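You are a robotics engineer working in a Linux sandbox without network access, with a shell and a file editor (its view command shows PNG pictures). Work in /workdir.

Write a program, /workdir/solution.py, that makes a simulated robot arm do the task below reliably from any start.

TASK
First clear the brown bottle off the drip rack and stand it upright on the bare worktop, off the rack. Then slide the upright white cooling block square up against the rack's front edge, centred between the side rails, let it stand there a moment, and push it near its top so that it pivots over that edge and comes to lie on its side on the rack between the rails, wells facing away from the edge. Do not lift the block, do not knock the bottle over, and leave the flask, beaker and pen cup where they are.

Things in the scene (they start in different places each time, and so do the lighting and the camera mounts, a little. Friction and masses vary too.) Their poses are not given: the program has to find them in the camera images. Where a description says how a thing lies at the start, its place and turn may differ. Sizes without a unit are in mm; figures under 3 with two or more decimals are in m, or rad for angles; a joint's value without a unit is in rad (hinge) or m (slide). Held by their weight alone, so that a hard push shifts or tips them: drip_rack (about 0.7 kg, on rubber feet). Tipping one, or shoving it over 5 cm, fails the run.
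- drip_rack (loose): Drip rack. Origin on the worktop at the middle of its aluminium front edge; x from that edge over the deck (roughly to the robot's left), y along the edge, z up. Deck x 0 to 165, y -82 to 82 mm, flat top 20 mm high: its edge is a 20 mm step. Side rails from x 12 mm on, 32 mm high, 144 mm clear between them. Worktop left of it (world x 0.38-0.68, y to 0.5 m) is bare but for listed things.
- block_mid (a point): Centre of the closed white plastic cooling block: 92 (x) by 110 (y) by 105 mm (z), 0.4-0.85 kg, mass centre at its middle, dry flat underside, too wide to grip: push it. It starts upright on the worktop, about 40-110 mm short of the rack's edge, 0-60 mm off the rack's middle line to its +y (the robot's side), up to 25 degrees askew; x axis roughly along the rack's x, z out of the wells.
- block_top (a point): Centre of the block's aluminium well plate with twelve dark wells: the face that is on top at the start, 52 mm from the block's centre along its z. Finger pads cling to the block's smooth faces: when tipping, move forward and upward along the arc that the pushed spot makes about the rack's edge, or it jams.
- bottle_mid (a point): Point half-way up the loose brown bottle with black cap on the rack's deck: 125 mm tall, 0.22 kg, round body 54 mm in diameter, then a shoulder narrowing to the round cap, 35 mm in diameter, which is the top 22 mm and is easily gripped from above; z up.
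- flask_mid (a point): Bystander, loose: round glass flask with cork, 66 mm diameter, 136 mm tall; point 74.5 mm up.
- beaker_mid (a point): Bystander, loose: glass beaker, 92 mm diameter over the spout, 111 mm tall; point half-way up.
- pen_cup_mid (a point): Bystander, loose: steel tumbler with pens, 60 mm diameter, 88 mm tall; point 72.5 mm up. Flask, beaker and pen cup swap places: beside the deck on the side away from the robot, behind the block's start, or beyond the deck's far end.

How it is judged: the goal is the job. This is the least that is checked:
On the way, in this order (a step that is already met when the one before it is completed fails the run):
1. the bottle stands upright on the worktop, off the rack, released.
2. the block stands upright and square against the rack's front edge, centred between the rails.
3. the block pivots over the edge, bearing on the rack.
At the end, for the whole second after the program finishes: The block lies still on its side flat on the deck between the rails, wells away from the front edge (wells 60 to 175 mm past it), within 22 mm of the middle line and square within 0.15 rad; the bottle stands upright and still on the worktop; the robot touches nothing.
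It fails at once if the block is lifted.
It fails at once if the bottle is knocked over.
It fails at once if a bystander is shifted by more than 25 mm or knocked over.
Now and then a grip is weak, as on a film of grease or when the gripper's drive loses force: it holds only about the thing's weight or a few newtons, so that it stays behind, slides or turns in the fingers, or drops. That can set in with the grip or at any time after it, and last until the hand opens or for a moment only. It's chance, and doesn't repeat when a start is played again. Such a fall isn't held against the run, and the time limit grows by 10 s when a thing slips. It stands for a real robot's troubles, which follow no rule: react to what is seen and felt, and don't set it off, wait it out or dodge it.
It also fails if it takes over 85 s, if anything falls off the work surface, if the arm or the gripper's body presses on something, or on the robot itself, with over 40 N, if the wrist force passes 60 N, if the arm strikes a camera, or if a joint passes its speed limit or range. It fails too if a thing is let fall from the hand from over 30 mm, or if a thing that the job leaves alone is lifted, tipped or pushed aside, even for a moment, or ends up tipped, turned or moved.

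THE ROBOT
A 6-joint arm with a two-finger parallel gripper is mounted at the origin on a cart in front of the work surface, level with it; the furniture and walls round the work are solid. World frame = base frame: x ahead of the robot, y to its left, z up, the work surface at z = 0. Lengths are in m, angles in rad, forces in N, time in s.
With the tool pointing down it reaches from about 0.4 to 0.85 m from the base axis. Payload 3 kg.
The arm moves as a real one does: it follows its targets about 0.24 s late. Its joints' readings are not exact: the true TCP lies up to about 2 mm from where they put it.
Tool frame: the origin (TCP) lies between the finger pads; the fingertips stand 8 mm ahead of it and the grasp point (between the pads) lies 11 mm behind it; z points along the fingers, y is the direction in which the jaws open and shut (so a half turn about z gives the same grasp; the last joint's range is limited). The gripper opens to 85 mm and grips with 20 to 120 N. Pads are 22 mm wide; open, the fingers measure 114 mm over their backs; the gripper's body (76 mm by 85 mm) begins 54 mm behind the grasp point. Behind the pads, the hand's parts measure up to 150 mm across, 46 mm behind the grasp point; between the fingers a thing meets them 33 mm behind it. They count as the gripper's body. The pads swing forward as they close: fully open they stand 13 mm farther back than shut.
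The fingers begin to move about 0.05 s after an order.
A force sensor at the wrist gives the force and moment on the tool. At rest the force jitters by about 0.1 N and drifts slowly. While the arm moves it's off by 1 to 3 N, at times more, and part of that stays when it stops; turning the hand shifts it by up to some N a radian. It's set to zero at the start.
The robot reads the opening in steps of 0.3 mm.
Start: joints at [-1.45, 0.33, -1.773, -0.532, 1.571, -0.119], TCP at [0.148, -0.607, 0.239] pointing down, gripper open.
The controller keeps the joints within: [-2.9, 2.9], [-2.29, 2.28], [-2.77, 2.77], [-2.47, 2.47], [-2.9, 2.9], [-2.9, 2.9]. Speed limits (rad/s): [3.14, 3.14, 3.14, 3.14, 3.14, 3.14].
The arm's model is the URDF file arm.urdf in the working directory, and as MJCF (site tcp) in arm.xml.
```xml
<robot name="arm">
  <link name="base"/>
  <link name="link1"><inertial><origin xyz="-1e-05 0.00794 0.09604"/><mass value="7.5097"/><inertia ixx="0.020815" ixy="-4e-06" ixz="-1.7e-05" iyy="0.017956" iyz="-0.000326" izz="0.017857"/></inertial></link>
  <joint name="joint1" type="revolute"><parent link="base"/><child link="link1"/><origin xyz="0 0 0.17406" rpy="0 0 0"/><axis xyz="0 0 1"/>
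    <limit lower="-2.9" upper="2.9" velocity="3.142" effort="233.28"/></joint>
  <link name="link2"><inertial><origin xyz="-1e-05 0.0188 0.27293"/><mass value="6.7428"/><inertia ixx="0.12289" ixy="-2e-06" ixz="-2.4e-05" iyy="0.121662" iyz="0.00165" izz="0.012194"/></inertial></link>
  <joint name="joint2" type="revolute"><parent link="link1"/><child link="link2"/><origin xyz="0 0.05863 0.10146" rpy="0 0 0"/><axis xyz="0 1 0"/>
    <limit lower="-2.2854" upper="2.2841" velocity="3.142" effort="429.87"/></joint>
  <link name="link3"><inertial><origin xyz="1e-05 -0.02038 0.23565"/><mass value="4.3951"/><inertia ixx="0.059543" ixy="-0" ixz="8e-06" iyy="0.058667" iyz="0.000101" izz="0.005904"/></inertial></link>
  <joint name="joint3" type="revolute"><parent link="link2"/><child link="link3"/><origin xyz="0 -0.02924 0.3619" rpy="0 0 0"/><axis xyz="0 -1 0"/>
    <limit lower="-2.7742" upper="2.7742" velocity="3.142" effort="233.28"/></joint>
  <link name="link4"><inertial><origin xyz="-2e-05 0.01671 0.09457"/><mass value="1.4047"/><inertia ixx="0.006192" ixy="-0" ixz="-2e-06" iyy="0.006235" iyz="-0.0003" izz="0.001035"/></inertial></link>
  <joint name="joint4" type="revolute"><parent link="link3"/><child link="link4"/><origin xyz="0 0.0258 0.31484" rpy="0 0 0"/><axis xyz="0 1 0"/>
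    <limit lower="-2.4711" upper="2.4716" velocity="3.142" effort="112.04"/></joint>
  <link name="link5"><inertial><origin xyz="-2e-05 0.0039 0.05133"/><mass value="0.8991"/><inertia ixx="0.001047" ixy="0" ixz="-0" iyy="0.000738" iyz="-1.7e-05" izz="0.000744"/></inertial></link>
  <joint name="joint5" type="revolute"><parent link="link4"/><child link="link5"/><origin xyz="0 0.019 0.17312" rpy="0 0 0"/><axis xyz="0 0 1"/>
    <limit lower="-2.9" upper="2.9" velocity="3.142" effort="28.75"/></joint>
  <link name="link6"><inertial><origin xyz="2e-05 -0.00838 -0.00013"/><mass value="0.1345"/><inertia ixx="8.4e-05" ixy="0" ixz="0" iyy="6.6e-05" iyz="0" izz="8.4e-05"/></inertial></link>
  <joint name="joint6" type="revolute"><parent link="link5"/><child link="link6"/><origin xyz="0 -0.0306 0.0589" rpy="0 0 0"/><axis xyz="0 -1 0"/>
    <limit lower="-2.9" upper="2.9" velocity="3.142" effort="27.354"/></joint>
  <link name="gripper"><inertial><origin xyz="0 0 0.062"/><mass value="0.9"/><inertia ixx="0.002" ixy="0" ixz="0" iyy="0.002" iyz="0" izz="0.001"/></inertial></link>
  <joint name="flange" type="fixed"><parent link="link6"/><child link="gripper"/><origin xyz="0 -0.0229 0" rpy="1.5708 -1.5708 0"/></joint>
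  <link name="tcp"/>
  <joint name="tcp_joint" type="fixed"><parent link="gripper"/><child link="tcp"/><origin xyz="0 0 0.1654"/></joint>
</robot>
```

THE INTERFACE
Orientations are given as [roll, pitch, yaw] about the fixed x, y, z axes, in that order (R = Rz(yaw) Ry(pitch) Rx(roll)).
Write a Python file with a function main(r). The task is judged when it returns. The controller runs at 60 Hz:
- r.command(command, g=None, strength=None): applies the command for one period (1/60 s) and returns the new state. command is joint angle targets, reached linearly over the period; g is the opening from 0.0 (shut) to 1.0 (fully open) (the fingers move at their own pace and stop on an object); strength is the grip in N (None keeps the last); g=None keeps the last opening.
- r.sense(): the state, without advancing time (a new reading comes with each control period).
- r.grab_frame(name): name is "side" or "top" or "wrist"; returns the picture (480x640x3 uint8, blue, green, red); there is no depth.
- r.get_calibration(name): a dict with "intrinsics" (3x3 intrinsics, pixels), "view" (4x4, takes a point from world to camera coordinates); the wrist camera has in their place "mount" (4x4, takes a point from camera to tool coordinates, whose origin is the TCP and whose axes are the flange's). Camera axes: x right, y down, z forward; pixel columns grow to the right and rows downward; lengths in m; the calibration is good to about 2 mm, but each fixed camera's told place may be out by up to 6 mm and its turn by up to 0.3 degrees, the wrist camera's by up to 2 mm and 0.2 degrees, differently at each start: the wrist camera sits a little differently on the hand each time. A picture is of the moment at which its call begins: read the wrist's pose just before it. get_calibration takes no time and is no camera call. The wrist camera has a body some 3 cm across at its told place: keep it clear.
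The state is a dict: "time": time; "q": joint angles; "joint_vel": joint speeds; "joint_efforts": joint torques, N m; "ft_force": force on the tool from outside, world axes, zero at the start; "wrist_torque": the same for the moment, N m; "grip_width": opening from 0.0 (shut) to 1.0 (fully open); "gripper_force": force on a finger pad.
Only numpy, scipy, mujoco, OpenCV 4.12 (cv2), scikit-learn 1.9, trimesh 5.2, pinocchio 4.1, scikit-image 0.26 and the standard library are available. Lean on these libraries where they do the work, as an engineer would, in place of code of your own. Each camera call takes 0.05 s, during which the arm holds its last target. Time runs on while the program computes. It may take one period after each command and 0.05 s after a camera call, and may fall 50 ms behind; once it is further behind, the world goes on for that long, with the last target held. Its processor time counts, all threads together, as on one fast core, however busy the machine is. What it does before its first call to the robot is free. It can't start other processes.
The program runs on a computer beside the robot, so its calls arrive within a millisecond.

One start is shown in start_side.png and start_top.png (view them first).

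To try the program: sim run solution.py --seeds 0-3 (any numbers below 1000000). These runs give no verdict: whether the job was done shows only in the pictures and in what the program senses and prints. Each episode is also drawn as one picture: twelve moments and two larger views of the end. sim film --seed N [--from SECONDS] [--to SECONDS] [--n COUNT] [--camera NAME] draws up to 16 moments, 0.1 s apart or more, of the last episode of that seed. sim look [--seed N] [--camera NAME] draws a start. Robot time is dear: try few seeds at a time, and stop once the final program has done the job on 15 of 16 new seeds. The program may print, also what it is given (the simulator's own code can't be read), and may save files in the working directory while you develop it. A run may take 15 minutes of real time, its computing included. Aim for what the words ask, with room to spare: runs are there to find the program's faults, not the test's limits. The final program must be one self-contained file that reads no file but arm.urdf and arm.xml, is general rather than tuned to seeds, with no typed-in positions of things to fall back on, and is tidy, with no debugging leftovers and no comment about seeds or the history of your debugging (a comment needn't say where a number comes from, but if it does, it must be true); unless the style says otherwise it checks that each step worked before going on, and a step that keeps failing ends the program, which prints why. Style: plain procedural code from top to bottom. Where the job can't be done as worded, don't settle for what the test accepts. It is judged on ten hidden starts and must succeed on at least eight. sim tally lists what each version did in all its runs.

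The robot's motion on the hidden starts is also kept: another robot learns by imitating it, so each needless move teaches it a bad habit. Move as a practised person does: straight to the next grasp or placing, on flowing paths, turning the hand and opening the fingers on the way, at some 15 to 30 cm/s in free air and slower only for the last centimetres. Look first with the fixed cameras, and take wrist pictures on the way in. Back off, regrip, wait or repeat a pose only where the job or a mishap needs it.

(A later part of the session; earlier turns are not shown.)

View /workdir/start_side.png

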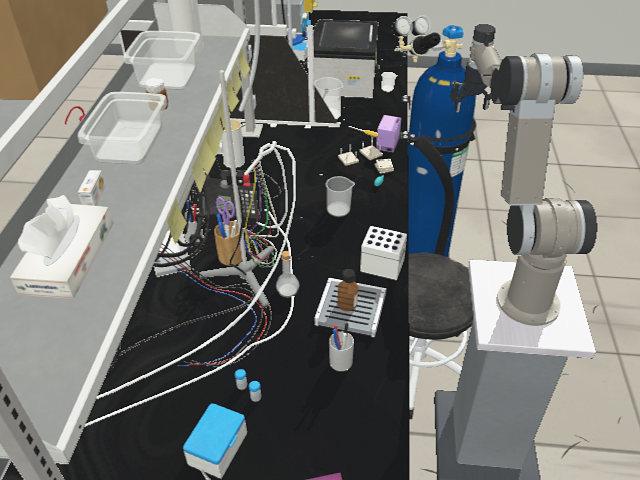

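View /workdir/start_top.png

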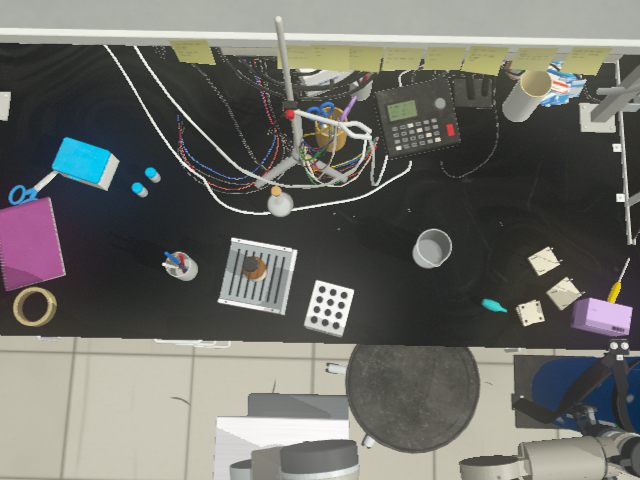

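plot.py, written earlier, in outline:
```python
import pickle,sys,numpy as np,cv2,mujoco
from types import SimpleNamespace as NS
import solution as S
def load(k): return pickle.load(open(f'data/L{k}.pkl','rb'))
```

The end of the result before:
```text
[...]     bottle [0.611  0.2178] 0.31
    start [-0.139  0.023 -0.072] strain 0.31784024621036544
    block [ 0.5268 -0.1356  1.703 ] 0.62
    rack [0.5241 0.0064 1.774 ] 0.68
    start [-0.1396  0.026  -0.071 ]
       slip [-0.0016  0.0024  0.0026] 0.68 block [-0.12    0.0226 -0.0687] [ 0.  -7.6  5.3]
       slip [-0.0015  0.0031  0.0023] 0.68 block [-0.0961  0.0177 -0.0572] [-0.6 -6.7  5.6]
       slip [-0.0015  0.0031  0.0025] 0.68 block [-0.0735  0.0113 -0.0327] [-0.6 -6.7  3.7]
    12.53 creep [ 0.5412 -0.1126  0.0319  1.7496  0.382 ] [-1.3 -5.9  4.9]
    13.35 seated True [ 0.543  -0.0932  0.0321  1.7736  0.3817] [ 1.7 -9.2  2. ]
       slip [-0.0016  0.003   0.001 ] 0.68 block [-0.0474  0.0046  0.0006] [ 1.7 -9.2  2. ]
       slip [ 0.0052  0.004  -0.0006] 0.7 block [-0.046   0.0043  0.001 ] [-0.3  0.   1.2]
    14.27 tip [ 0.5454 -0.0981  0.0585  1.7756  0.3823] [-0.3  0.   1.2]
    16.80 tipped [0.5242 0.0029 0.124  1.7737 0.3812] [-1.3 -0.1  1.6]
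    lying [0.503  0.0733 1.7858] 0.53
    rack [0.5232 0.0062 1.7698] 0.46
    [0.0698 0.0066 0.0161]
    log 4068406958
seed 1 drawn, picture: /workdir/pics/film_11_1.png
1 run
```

```bash
cd /workdir; python plot.py 4068406958; sim film --seed 1 --from 13.2 --to 18 --n 16
```

View /workdir/pics/film_11_1.png

View /workdir/p.png

View /workdir/f.png

```text
picture: /workdir/pics/part_0_1.png
```

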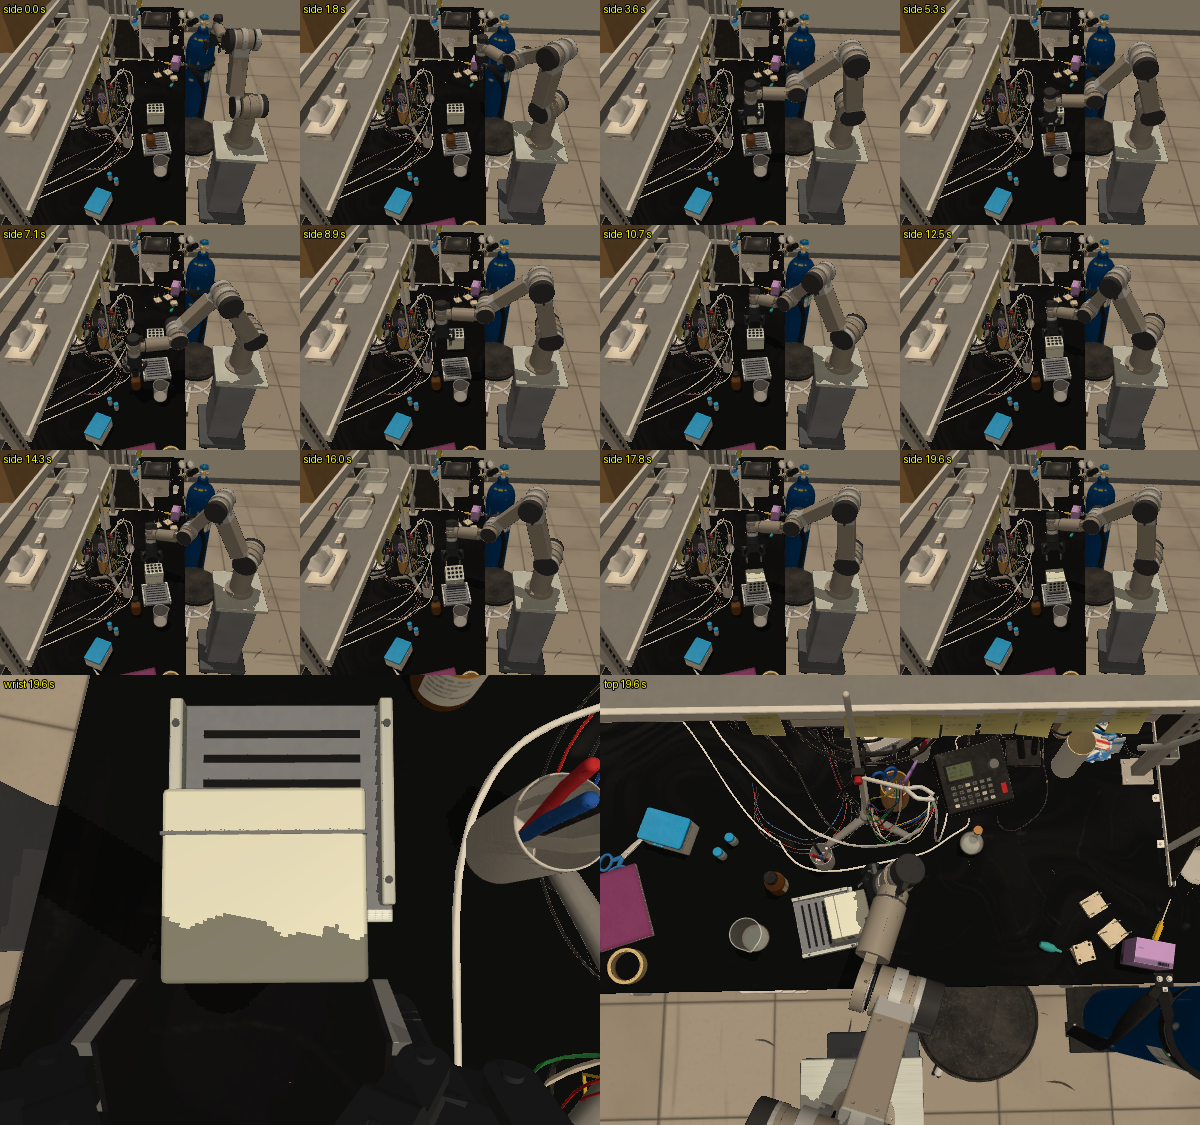

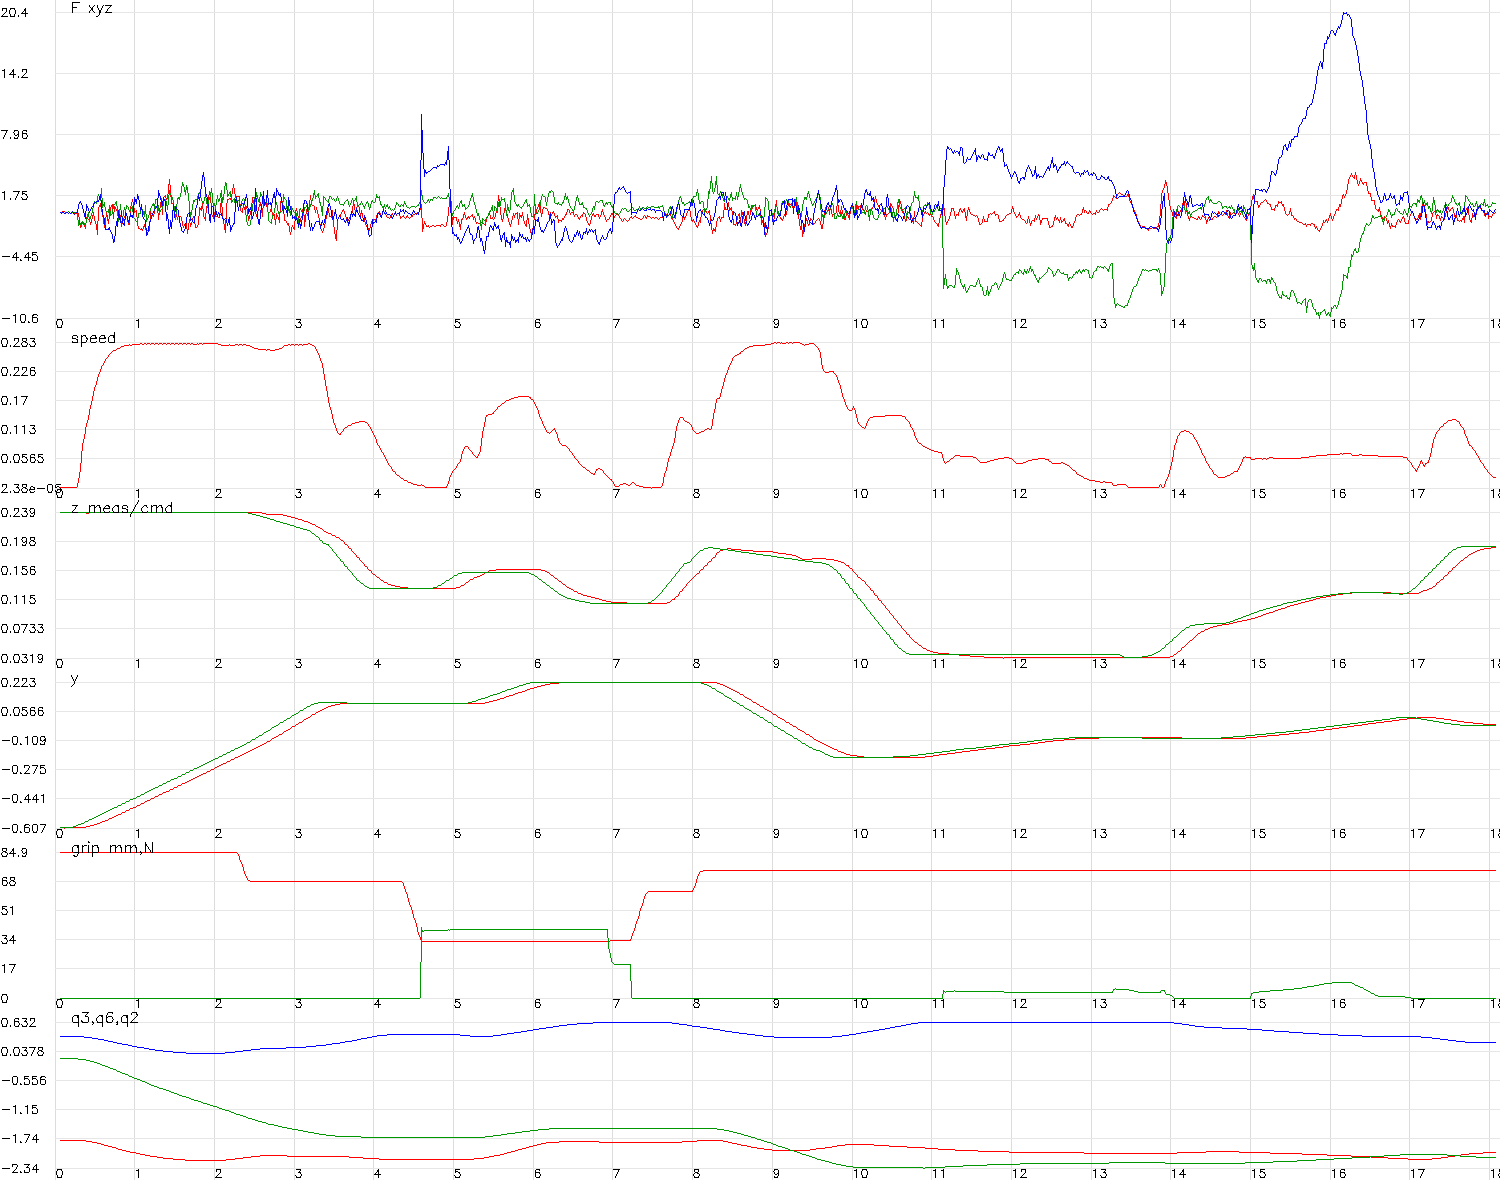

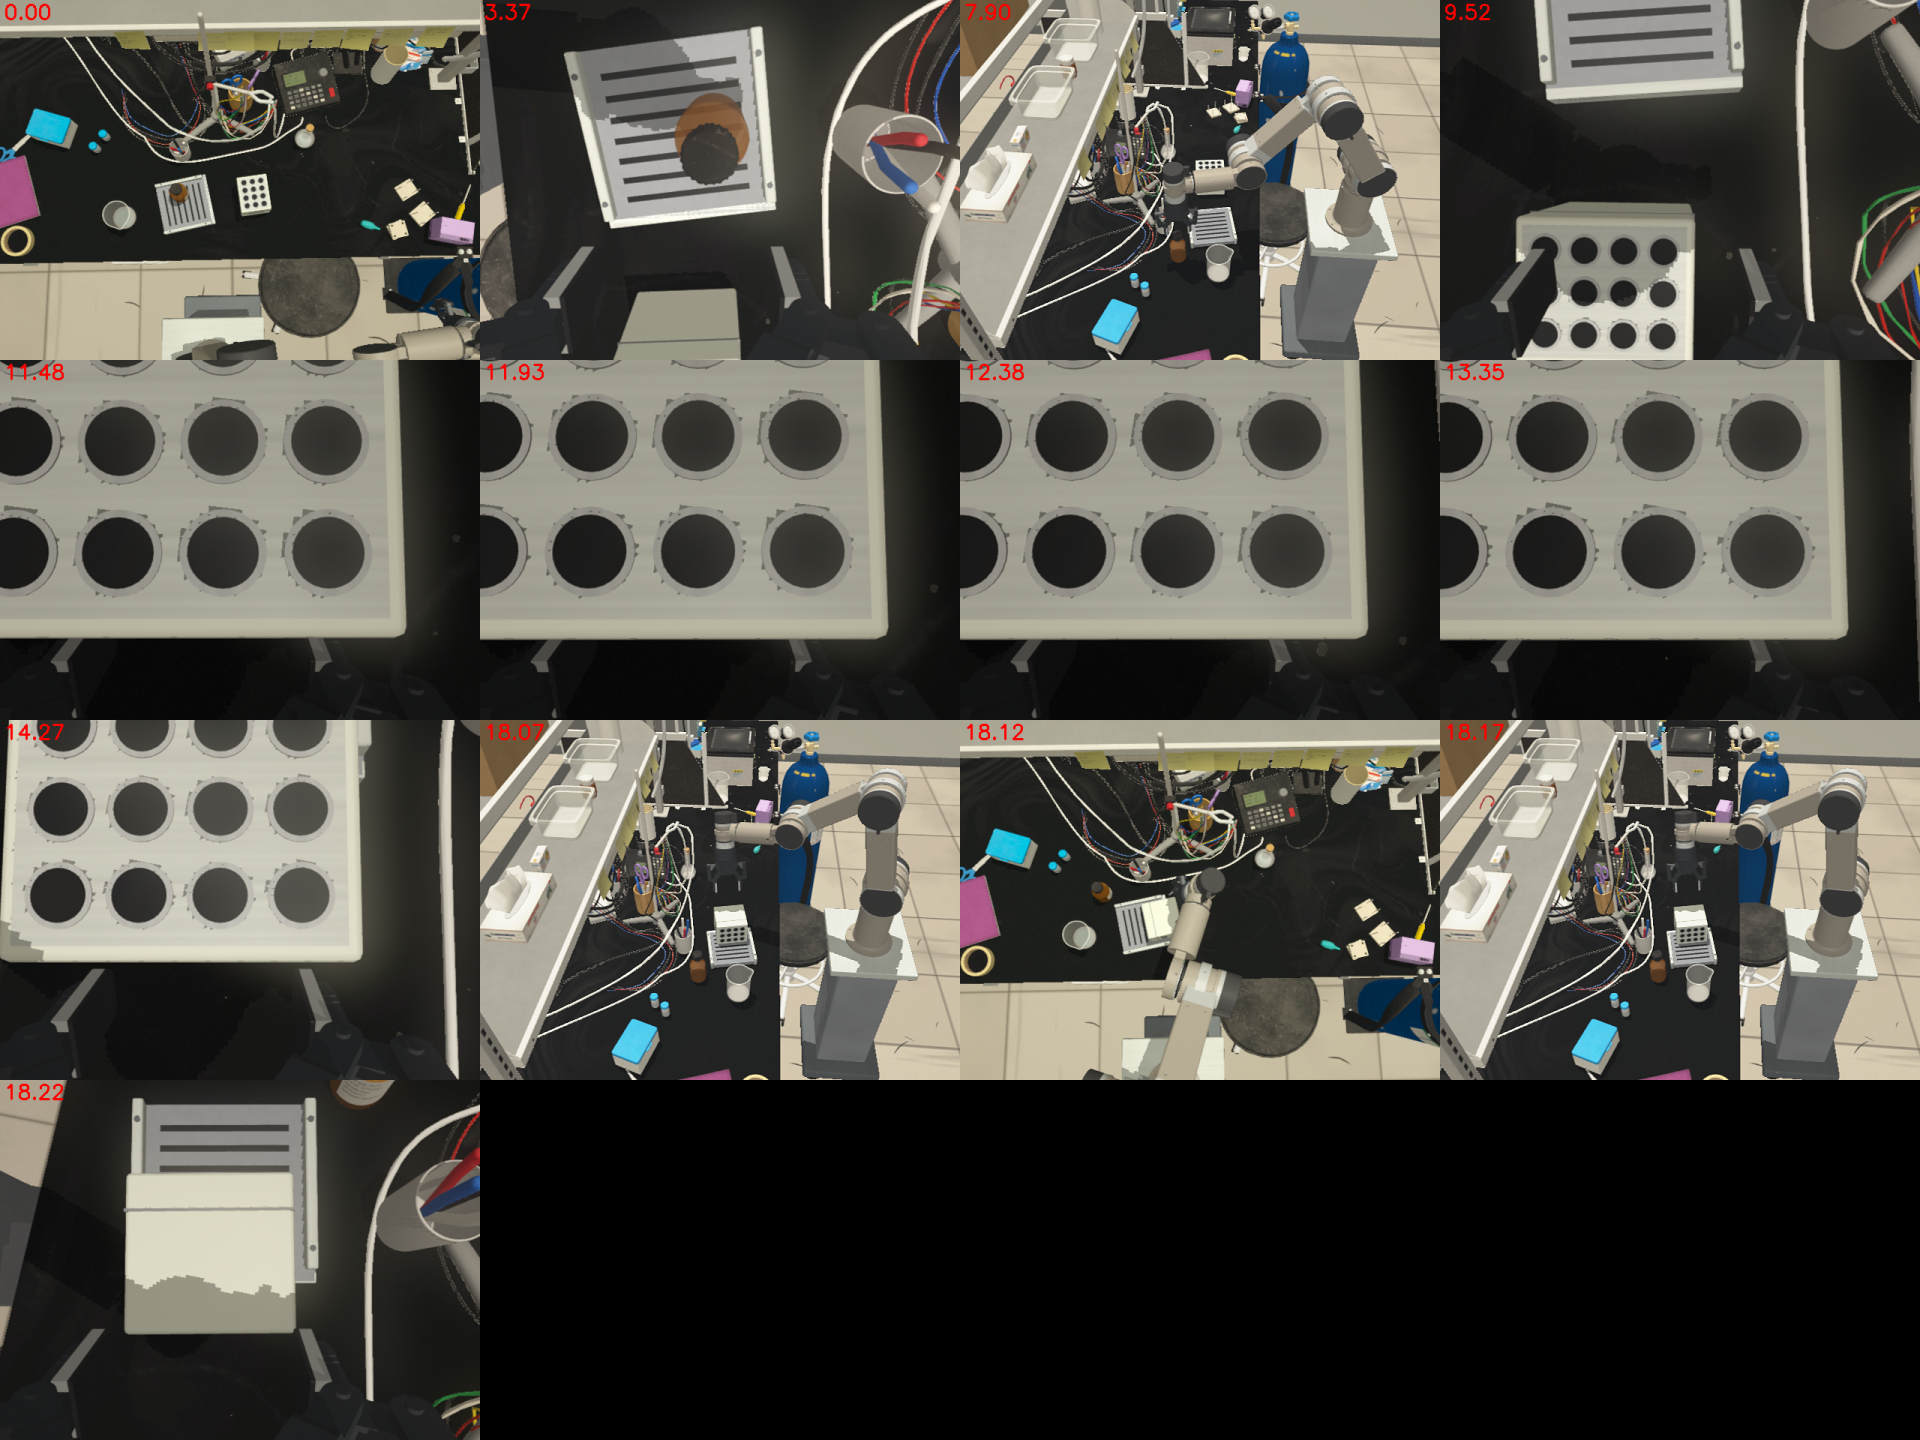

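```bash
cd /workdir; cat > trk.py <<'E'
from plot import *
from scipy.optimize import minimize
L=load(sys.argv[1]);st=L['states'];t=np.array([s['time'] for s in st]);Q=np.array([s['q'] for s in st]);C=np.array(L['cmds'])[:,:6]
T=np.arange(t[0],t[-1],1/60);idx=np.searchsorted(t,T+1e-6)-1;Cu=C[idx];Qu=np.array([np.interp(T,t,Q[:,j]) for j in range(6)]).T
from scipy.signal import lfilter
def filt(p,C):
    d,a,b=np.abs(p);X=np.array([np.interp(T-d,T,C[:,j]) for j in range(6)]).T-C[0]
    for tau in (a,b):
        k=np.exp(-1/60/tau);X=lfilter([1-k],[1,-k],X,axis=0)
    return X+C[0]
r=minimize(lambda p:np.abs((filt(p,Cu)-Qu)[:,[0,5]]).mean(),[.05,.1,.1],method='Nelder-Mead');print(r.x,r.fun)
Ff=filt(r.x,Cu);E=Qu-Ff;V=np.gradient(Ff,T,axis=0)
np.set_printoptions(suppress=True,linewidth=200)
for i in range(0,len(T),15):
    print('%.2f'%T[i],(E[i]*1000).round(1),np.int32(V[i]*100),((S.forward(arm,Qu[i])-S.forward(arm,Ff[i]))[:3,3]*1000).round(1),st[idx[i]]['ft_force'].round(1))
E
python trk.py 4068406958
```

View /workdir/pics/part_0_1.png

```text
[0.06666017 0.04456122 0.13776935] 0.00157297874063455
0.07 [-0.1  0.   0.   0.   0.2 -0. ] [0 0 0 0 0 0] [-0. -0.  0.] [-0.  0.  0.]
0.32 [-2.5  2.6  3.7  1.5  0.1  1.5] [  5  -6  -9  -2   0 -12] [-1.4 -1.3 -0.1] [-1.5 -1.1  1.2]
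0.57 [-2.   1.8  1.5  3.1  0.2 -2.1] [ 28 -31 -42 -11   0 -59] [-1.2 -0.2 -1. ] [1.  1.3 1.8]
0.82 [-1.1  1.3  1.3  3.2  0.4 -2.6] [ 38 -33 -42  -8   0 -67] [-0.6  0.  -0.8] [-0.3  0.9 -0.9]
1.07 [-0.5  1.2  1.5  3.3  0.4 -2.8] [ 44 -28 -33  -4   0 -64] [-0.2  0.1 -0.6] [-1.7 -0.   0.2]
1.32 [-0.2  1.4  2.   3.5  0.5 -2.7] [ 49 -21 -23  -1   0 -59] [ 0.   0.  -0.5] [0.2 0.  1.8]
1.57 [ 0.1  1.8  2.6  3.5  0.4 -2.5] [ 53 -11 -12   0   0 -55] [ 0.2 -0.1 -0.4] [-0.3  1.4 -0.7]
1.82 [ 0.2  2.3  3.3  3.6  0.4 -2.3] [ 56  -1  -1   0   0 -53] [ 0.4 -0.2 -0.3] [0.5 2.1 1.3]
2.07 [ 0.3 -5.1 -5.2  3.5  0.3 -2.3] [ 56   9   9   0   0 -53] [-1.9  1.9 -0.9] [-0.4  1.3 -0.3]
2.32 [ 0.2 -5.4 -5.1  2.3  0.2 -2.3] [ 54  19  20   1   0 -54] [-1.9  1.3 -0.3] [1.7 1.2 0.8]
2.57 [-0.  -5.8 -5.8  1.2  0.1 -1.7] [ 51  14  11  -3   0 -48] [-2.2  0.9 -0.1] [ 0.7  1.  -1.2]
2.82 [-0.  -5.8  1.2  3.1  0.  -1.2] [ 51   3  -7 -11   0 -34] [ 0.  -0.   2.9] [-1.  -0.1  1.8]
3.07 [ 0.  -5.7  3.6  3.  -0.  -1. ] [ 51   9  -2 -11   0 -30] [ 1.1 -0.2  4. ] [-1.2  0.3 -0.7]
3.32 [-0.5 -5.4 -2.6  2.6  0.  -0.5] [ 46  18   4 -13   0 -27] [-1.3 -0.2  1. ] [-0.7  1.  -0.9]
3.57 [-0.5 -3.   2.  -0.   0.  -0. ] [ 12  22  -8 -30   0  -8] [ 1.1 -0.2  2.5] [-0.4  1.1 -0.3]
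3.82 [-0.1 -1.6  3.8 -0.6  0.   0.1] [ -1  32 -12 -45   0  -5] [2.  0.1 2.7] [ 0.6  0.9 -0.3]
4.07 [ 5.  -2.1  3.8  0.4  0.   0.5] [ -1  21  -6 -27   0  -1] [1.5 2.8 2.7] [ 0.1  1.6 -0. ]
4.32 [ 3.7 -0.4  1.2 -0.4 -0.   0.1] [ 0  3 -1 -5  0  0] [0.4 2.  0.8] [ 0.1  0.7 -0.2]
4.57 [ 0.8 -0.   0.4 -0.2  0.   0.1] [0 0 0 0 0 0] [0.1 0.4 0.2] [-0.1  0.7 -0.2]
4.82 [ 0.2 -0.1  0.4 -1.1  0.   0.1] [ 0 -1  0  1  0  0] [0.4 0.1 0.5] [-1.3  1.6  4.7]
5.07 [-0.1  6.1 -6.  -3.  -0.   0.1] [  0 -15   4  19   0   0] [-3.1 -0.2 -5.1] [-0.7  0.5 -2.5]
5.32 [-5.2  1.8 -1.7 -0.3 -0.  -5. ] [ 8  0 14 14  0  8] [-0.5 -2.8 -1.6] [-1.1 -0.1 -1.4]
5.57 [-3.5 -5.9  1.5  0.8  0.  -1.4] [21 20 36 15  0 21] [ 1.6 -1.9  3.8] [ 1.8  1.1 -1.3]
5.82 [-2.9 -5.4  2.   0.9  0.  -1.2] [22 25 44 18  0 22] [ 1.8 -1.5  3.9] [-1.1  0.8 -3. ]
6.07 [-3.  -5.4  1.6  0.3  0.  -1.5] [17 26 39 13  0 17] [ 1.9 -1.6  4. ] [ 0.7  0.1 -0.5]
6.32 [-1.6 -1.9  0.3  7.6  0.  -0.7] [  4  20   4 -15   0   4] [-0.9 -1.3 -0.4] [-1.   1.  -3.3]
6.57 [-0.3  0.6  2.6  1.5  0.  -0.2] [  0  12  -1 -14   0   0] [0.8 0.  0.4] [-0.5  1.3 -2.2]
6.82 [-0.   0.6  5.3 -0.2 -0.  -0.1] [ 0  5 -1 -7  0  0] [2.3 0.5 2. ] [-0.1  1.1 -3. ]
7.07 [-0.   0.1  1.8 -0.7 -0.  -0. ] [ 0  1  0 -1  0  0] [1.  0.2 0.9] [-0.2 -0.2  2.3]
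7.32 [-0.   0.1  0.4 -0.  -0.  -0. ] [0 0 0 0 0 0] [0.2 0.  0.1] [-0.6  0.4  0.4]
7.57 [-0.   1.7 -0.2 -1.8  0.  -0. ] [ 0 -3  0  4  0  0] [ 0.  -0.  -0.7] [-0.6  0.6  0.2]
7.82 [-0.   3.7 -6.5 -1.6  0.  -0. ] [  0 -22   7  29   0   0] [-3.1 -0.7 -4.9] [-1.7  1.   1.1]
8.07 [-0.   1.5 -4.9 -1.3 -0.  -0. ] [  0 -20   9  29   0   0] [-2.  -0.5 -2.9] [-1.4  2.3 -0.2]
8.32 [ 5.9 -0.6  2.2 -0.8 -1.3  2. ] [-22 -25 -17   8  11 -20] [-0.1  3.6  1.6] [-0.6  1.9  1.4]
8.57 [ 2.3 -1.4  3.5  9.3 -0.6  0.3] [-47 -23 -36  -8  21 -43] [-0.8  1.2  0.4] [-0.4  1.3 -1.3]
8.82 [ 1.3 -1.2  3.7  8.8 -0.5 -0.4] [-54 -17 -26   1  22 -50] [-0.4  0.7  0.4] [ 0.2 -0.3 -0.3]
9.07 [ 0.9 -0.9  4.4  0.  -0.5 -0.7] [-56 -10 -10  16  20 -53] [1.9 0.1 2.5] [-0.1  0.5 -0.4]
9.32 [ 0.9 -0.5  1.2  0.6 -0.7 -0.8] [-56  -1   7  30  16 -54] [0.4 0.2 0.7] [ 0.4  0.7 -0.1]
9.57 [ 1.2 -7.6 -3.   1.3 -1.1 -0.6] [-53   8  24  41  12 -53] [-0.8  0.8  2.5] [-1.2  0.9 -0.2]
9.82 [ 1.3 -8.8 -3.2  0.7 -1.3  0. ] [-38  16  26  32   6 -39] [-0.5  0.8  3.3] [ 1.3 -0.1  1.8]
10.07 [ 1.  -4.  -1.7  7.4 -0.8  0.3] [ -9  23  -4 -22   1 -10] [-1.7  1.6  0.2] [-0.   0.6 -0.7]
10.32 [ 0.6 -0.5  6.8  2.9 -0.4  0.4] [  0  28 -11 -38   0  -1] [ 2.2 -1.2  2.4] [ 0.8 -0.7  0.5]
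10.57 [-0.5 -0.2  6.6  2.4 -0.5  0.7] [  0  31  -8 -40   0   0] [ 2.1 -1.9  2.1] [-0.2  0.7 -0.9]
10.82 [-4.8 -0.9  6.2  3.  -0.5 -0.9] [  3  19  -8 -29   0   2] [ 1.1 -4.2  2.1] [-1.   1.5 -0.2]
11.07 [-3.3 -0.1  1.6  0.1 -0.  -2. ] [  7   1  -9 -13   1   7] [ 0.1 -2.2  0.6] [-1.2  0.6  0.6]
11.32 [-1.6  1.4  1.5 -1.8 -2.5 -0.8] [ 8 -1 -8 -9  2  8] [ 0.2 -1.8 -0.1] [-0.2 -5.6  6.2]
11.57 [-1.6  5.2  1.5 -1.4 -2.3 -0.9] [ 8 -1 -6 -7  1  6] [-0.6 -1.2 -2.2] [-0.2 -7.2  5.2]
11.82 [-1.5  8.2  1.5 -1.3 -2.5 -0.9] [ 8 -1 -5 -5  1  5] [-1.2 -0.8 -3.8] [-0.1 -7.1  6.2]
12.07 [-1.4  8.6  1.3 -0.7 -2.4 -1.2] [ 7  0 -3 -3  0  3] [-1.5 -0.6 -4.2] [-0.4 -6.   3.8]
12.32 [-1.3  8.7  1.3 -0.7 -2.5 -1.2] [ 9  0 -2 -3  0  3] [-1.5 -0.6 -4.3] [-0.7 -6.8  3.5]
12.57 [-1.3  8.7  1.4 -0.6 -2.6 -1.3] [ 8  0 -1 -1  0  1] [-1.5 -0.6 -4.3] [-0.7 -6.1  4.7]
12.82 [-1.4  8.7  1.4 -0.6 -2.5 -1.3] [5 0 0 0 0 0] [-1.5 -0.7 -4.3] [-0.3 -6.   4. ]
13.07 [-1.5  8.7  1.4 -0.6 -2.3 -1.2] [ 1  0 -1 -1  0  1] [-1.5 -0.7 -4.2] [ 0.2 -5.9  3.6]
13.32 [-1.8  8.7  1.6 -0.9 -2.4 -1.3] [ 1  0 -1 -1  0  1] [-1.3 -1.  -4.1] [ 1.5 -9.4  1.5]
13.57 [-0.8  5.3  1.3 -0.3 -2.9  0.2] [-1  3  0 -3  0 -1] [-0.8 -0.8 -2.5] [-0.1 -7.3 -0.4]
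13.82 [ 4.2  1.8 -3.7 -4.3 -2.1  5.4] [-2 -1  4  6  0 -2] [-1.   2.5 -1.5] [-1.5 -5.7 -1.6]
14.07 [ 7.5  7.3 -7.5 -5.9  0.1  4. ] [ -1 -17   4  22   0  -1] [-3.1  5.8 -5.3] [-0.6  0.1 -0.2]
14.32 [ 2.5  0.9 -1.8 -0.8  0.6  1.4] [  0 -21   4  25   0   0] [-0.5  1.9 -1. ] [-0.5  0.   0.6]
14.57 [ 0.4 -0.6 -0.6  0.2  0.7  0.4] [ 0 -6  0  6  0  0] [-0.1  0.4  0.1] [-0.5  0.9 -0.2]
14.82 [-5.8 -0.6  6.2  0.6 -0.8 -4.3] [ 4 -6 -4  0  0  4] [ 2.2 -4.6  2.4] [-0.2 -0.2 -0.2]
15.07 [-3.2 -1.   2.7 -0.2 -1.2 -1.3] [  5 -11  -4   5   1   5] [ 1.1 -2.6  1.5] [ 1.1 -6.4  2.4]
15.32 [-2.5 -1.6  2.6 -0.7 -2.9 -1. ] [  6 -12  -4   5   1   6] [ 1.2 -2.6  1.8] [ 0.8 -7.2  3.8]
15.57 [-2.7 -1.9  2.8 -1.1 -3.1 -1. ] [  7 -10  -5   2   1   7] [ 1.4 -2.8  2.1] [-0.6 -8.4  7.7]
15.82 [-2.8 -2.3  3.2 -1.6 -3.3 -1. ] [ 8 -9 -6  0  1  8] [ 1.8 -3.   2.5] [-1.6 -9.8 12.5]
16.07 [-2.8 -2.8  4.   0.7 -1.4 -0.7] [ 8 -8 -7 -1  1  9] [ 1.9 -2.5  2.8] [-0.1 -9.4 18. ]
16.32 [-2.1 -3.   4.3  6.3  2.  -0.7] [ 9 -6 -7 -4  1  9] [ 1.1 -1.   2.1] [ 4.1 -3.6 17.2]
16.57 [-1.2 -1.6  2.4  8.3  1.  -0.5] [ 9 -3 -7 -7  1  9] [-0.6 -0.2  0.2] [ 0.4 -0.4  3. ]
16.82 [ 0.1 -0.4 -0.   3.   0.   0.4] [ 9 -1 -8 -9  1 10] [-0.7  0.2 -0.4] [-1.4  0.4  1.1]
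17.07 [ 0.6 -0.3 -0.3  1.4  0.2  0.4] [ 5 -4 -3 -1  1  6] [-0.4  0.4 -0.2] [-0.8  1.  -0.5]
17.32 [ 7.2 -1.1 -7.3 -3.1  1.5  6.4] [ -9 -19  17  40  -1  -9] [-2.6  4.7 -1.6] [ 0.2  0.5 -1.4]
17.57 [ 8.9 -1.4 -6.7 -3.   6.7  5.6] [-12 -19  25  48  -2 -12] [-1.7  6.6 -1.1] [-0.6  1.  -0.4]
17.82 [ 8.2 -1.1 -6.1 -3.1  5.9  4.4] [-5 -7 11 19  0 -5] [-1.2  6.  -1.1] [-0.1  0.7 -0.6]
```

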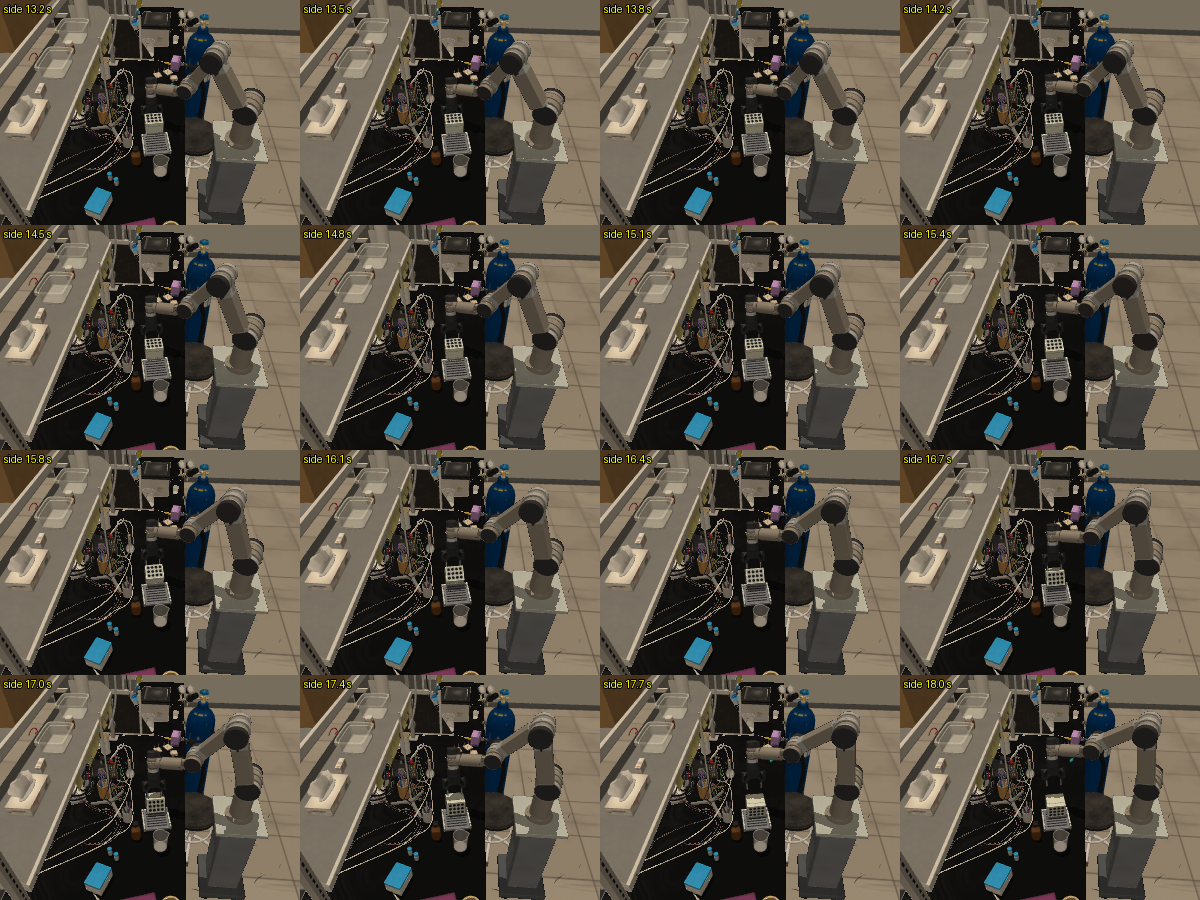

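```bash
cd /workdir; cat > chk.py <<'E'
from plot import *
L=load(4068406958)
def orth(v,fr,z,x0=-.02,x1=.19,y=.105,s=.0003):
    X,Y=np.meshgrid(np.arange(x1,x0,-s),np.arange(y,-y,-s),indexing='ij')
    u,w=S.project(v,np.c_[X.ravel(),Y.ravel(),X.ravel()*0+z],fr[None]);return cv2.remap(v.image,u.reshape(X.shape),w.reshape(X.shape),cv2.INTER_CUBIC)
v=view(L,1);rack,sc=S.find_rack(v,np.array([.5241,.0064,1.774]));print(rack,sc)
a=orth(v,rack,.02);b=orth(v,rack,.032)
g=a[:,200:300].mean((1,2));x=.19-np.arange(len(g))*.0003
e=np.where(np.diff((g>95).astype(int)))[0];print((x[e]*1000).round(1))
g=b[100:140].mean((0,2));e=np.where(np.diff((g>95).astype(int)))[0];print((105-e*.3).round(1))
def ov(v,pat,pose,z,c):
    im=cv2.resize(v.image,None,fx=z,fy=z,interpolation=cv2.INTER_CUBIC);u,w=S.project(v,pat.mean(1),pose[None])
    for p,q in zip(u[0],w[0]): cv2.circle(im,(int((p+.5)*z),int((q+.5)*z)),2,(0,255,0),-1)
    cu,cw=int(u.mean()*z),int(w.mean()*z);return im[cw-350:cw+350,cu-233:cu+233]
xy,s=S.find_bottle(v,np.array([.5384,.0991]),.02,.01);c=ov(v,S.bottle_pattern(v,xy,.02),np.r_[xy,0],4,0)
v=view(L,2);xy,s=S.find_bottle(v,np.array([.611,.2178]),0,.01);d=ov(v,S.bottle_pattern(v,xy,0),np.r_[xy,0],10,0)
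v=view(L,0);xy,s=S.find_bottle(v,np.array([.535,.107]),.02,.01);e=ov(v,S.bottle_pattern(v,xy,.02),np.r_[xy,0],10,0)
top=np.hstack([a,b])[:700,:1398];cv2.imwrite('m.png',np.vstack([top,np.hstack([c,d,e])]))
E
python chk.py
```

View /workdir/m.png

```text
[0.52425798 0.0067526  1.77308831] 0.593781590461731
[163.3 143.8 137.5 124.6 118.3 105.4  99.4  85.9  80.8  66.7  61.6  47.8
  42.4  28.6  23.5  -2.3]
[ 82.2 -82.2]
```

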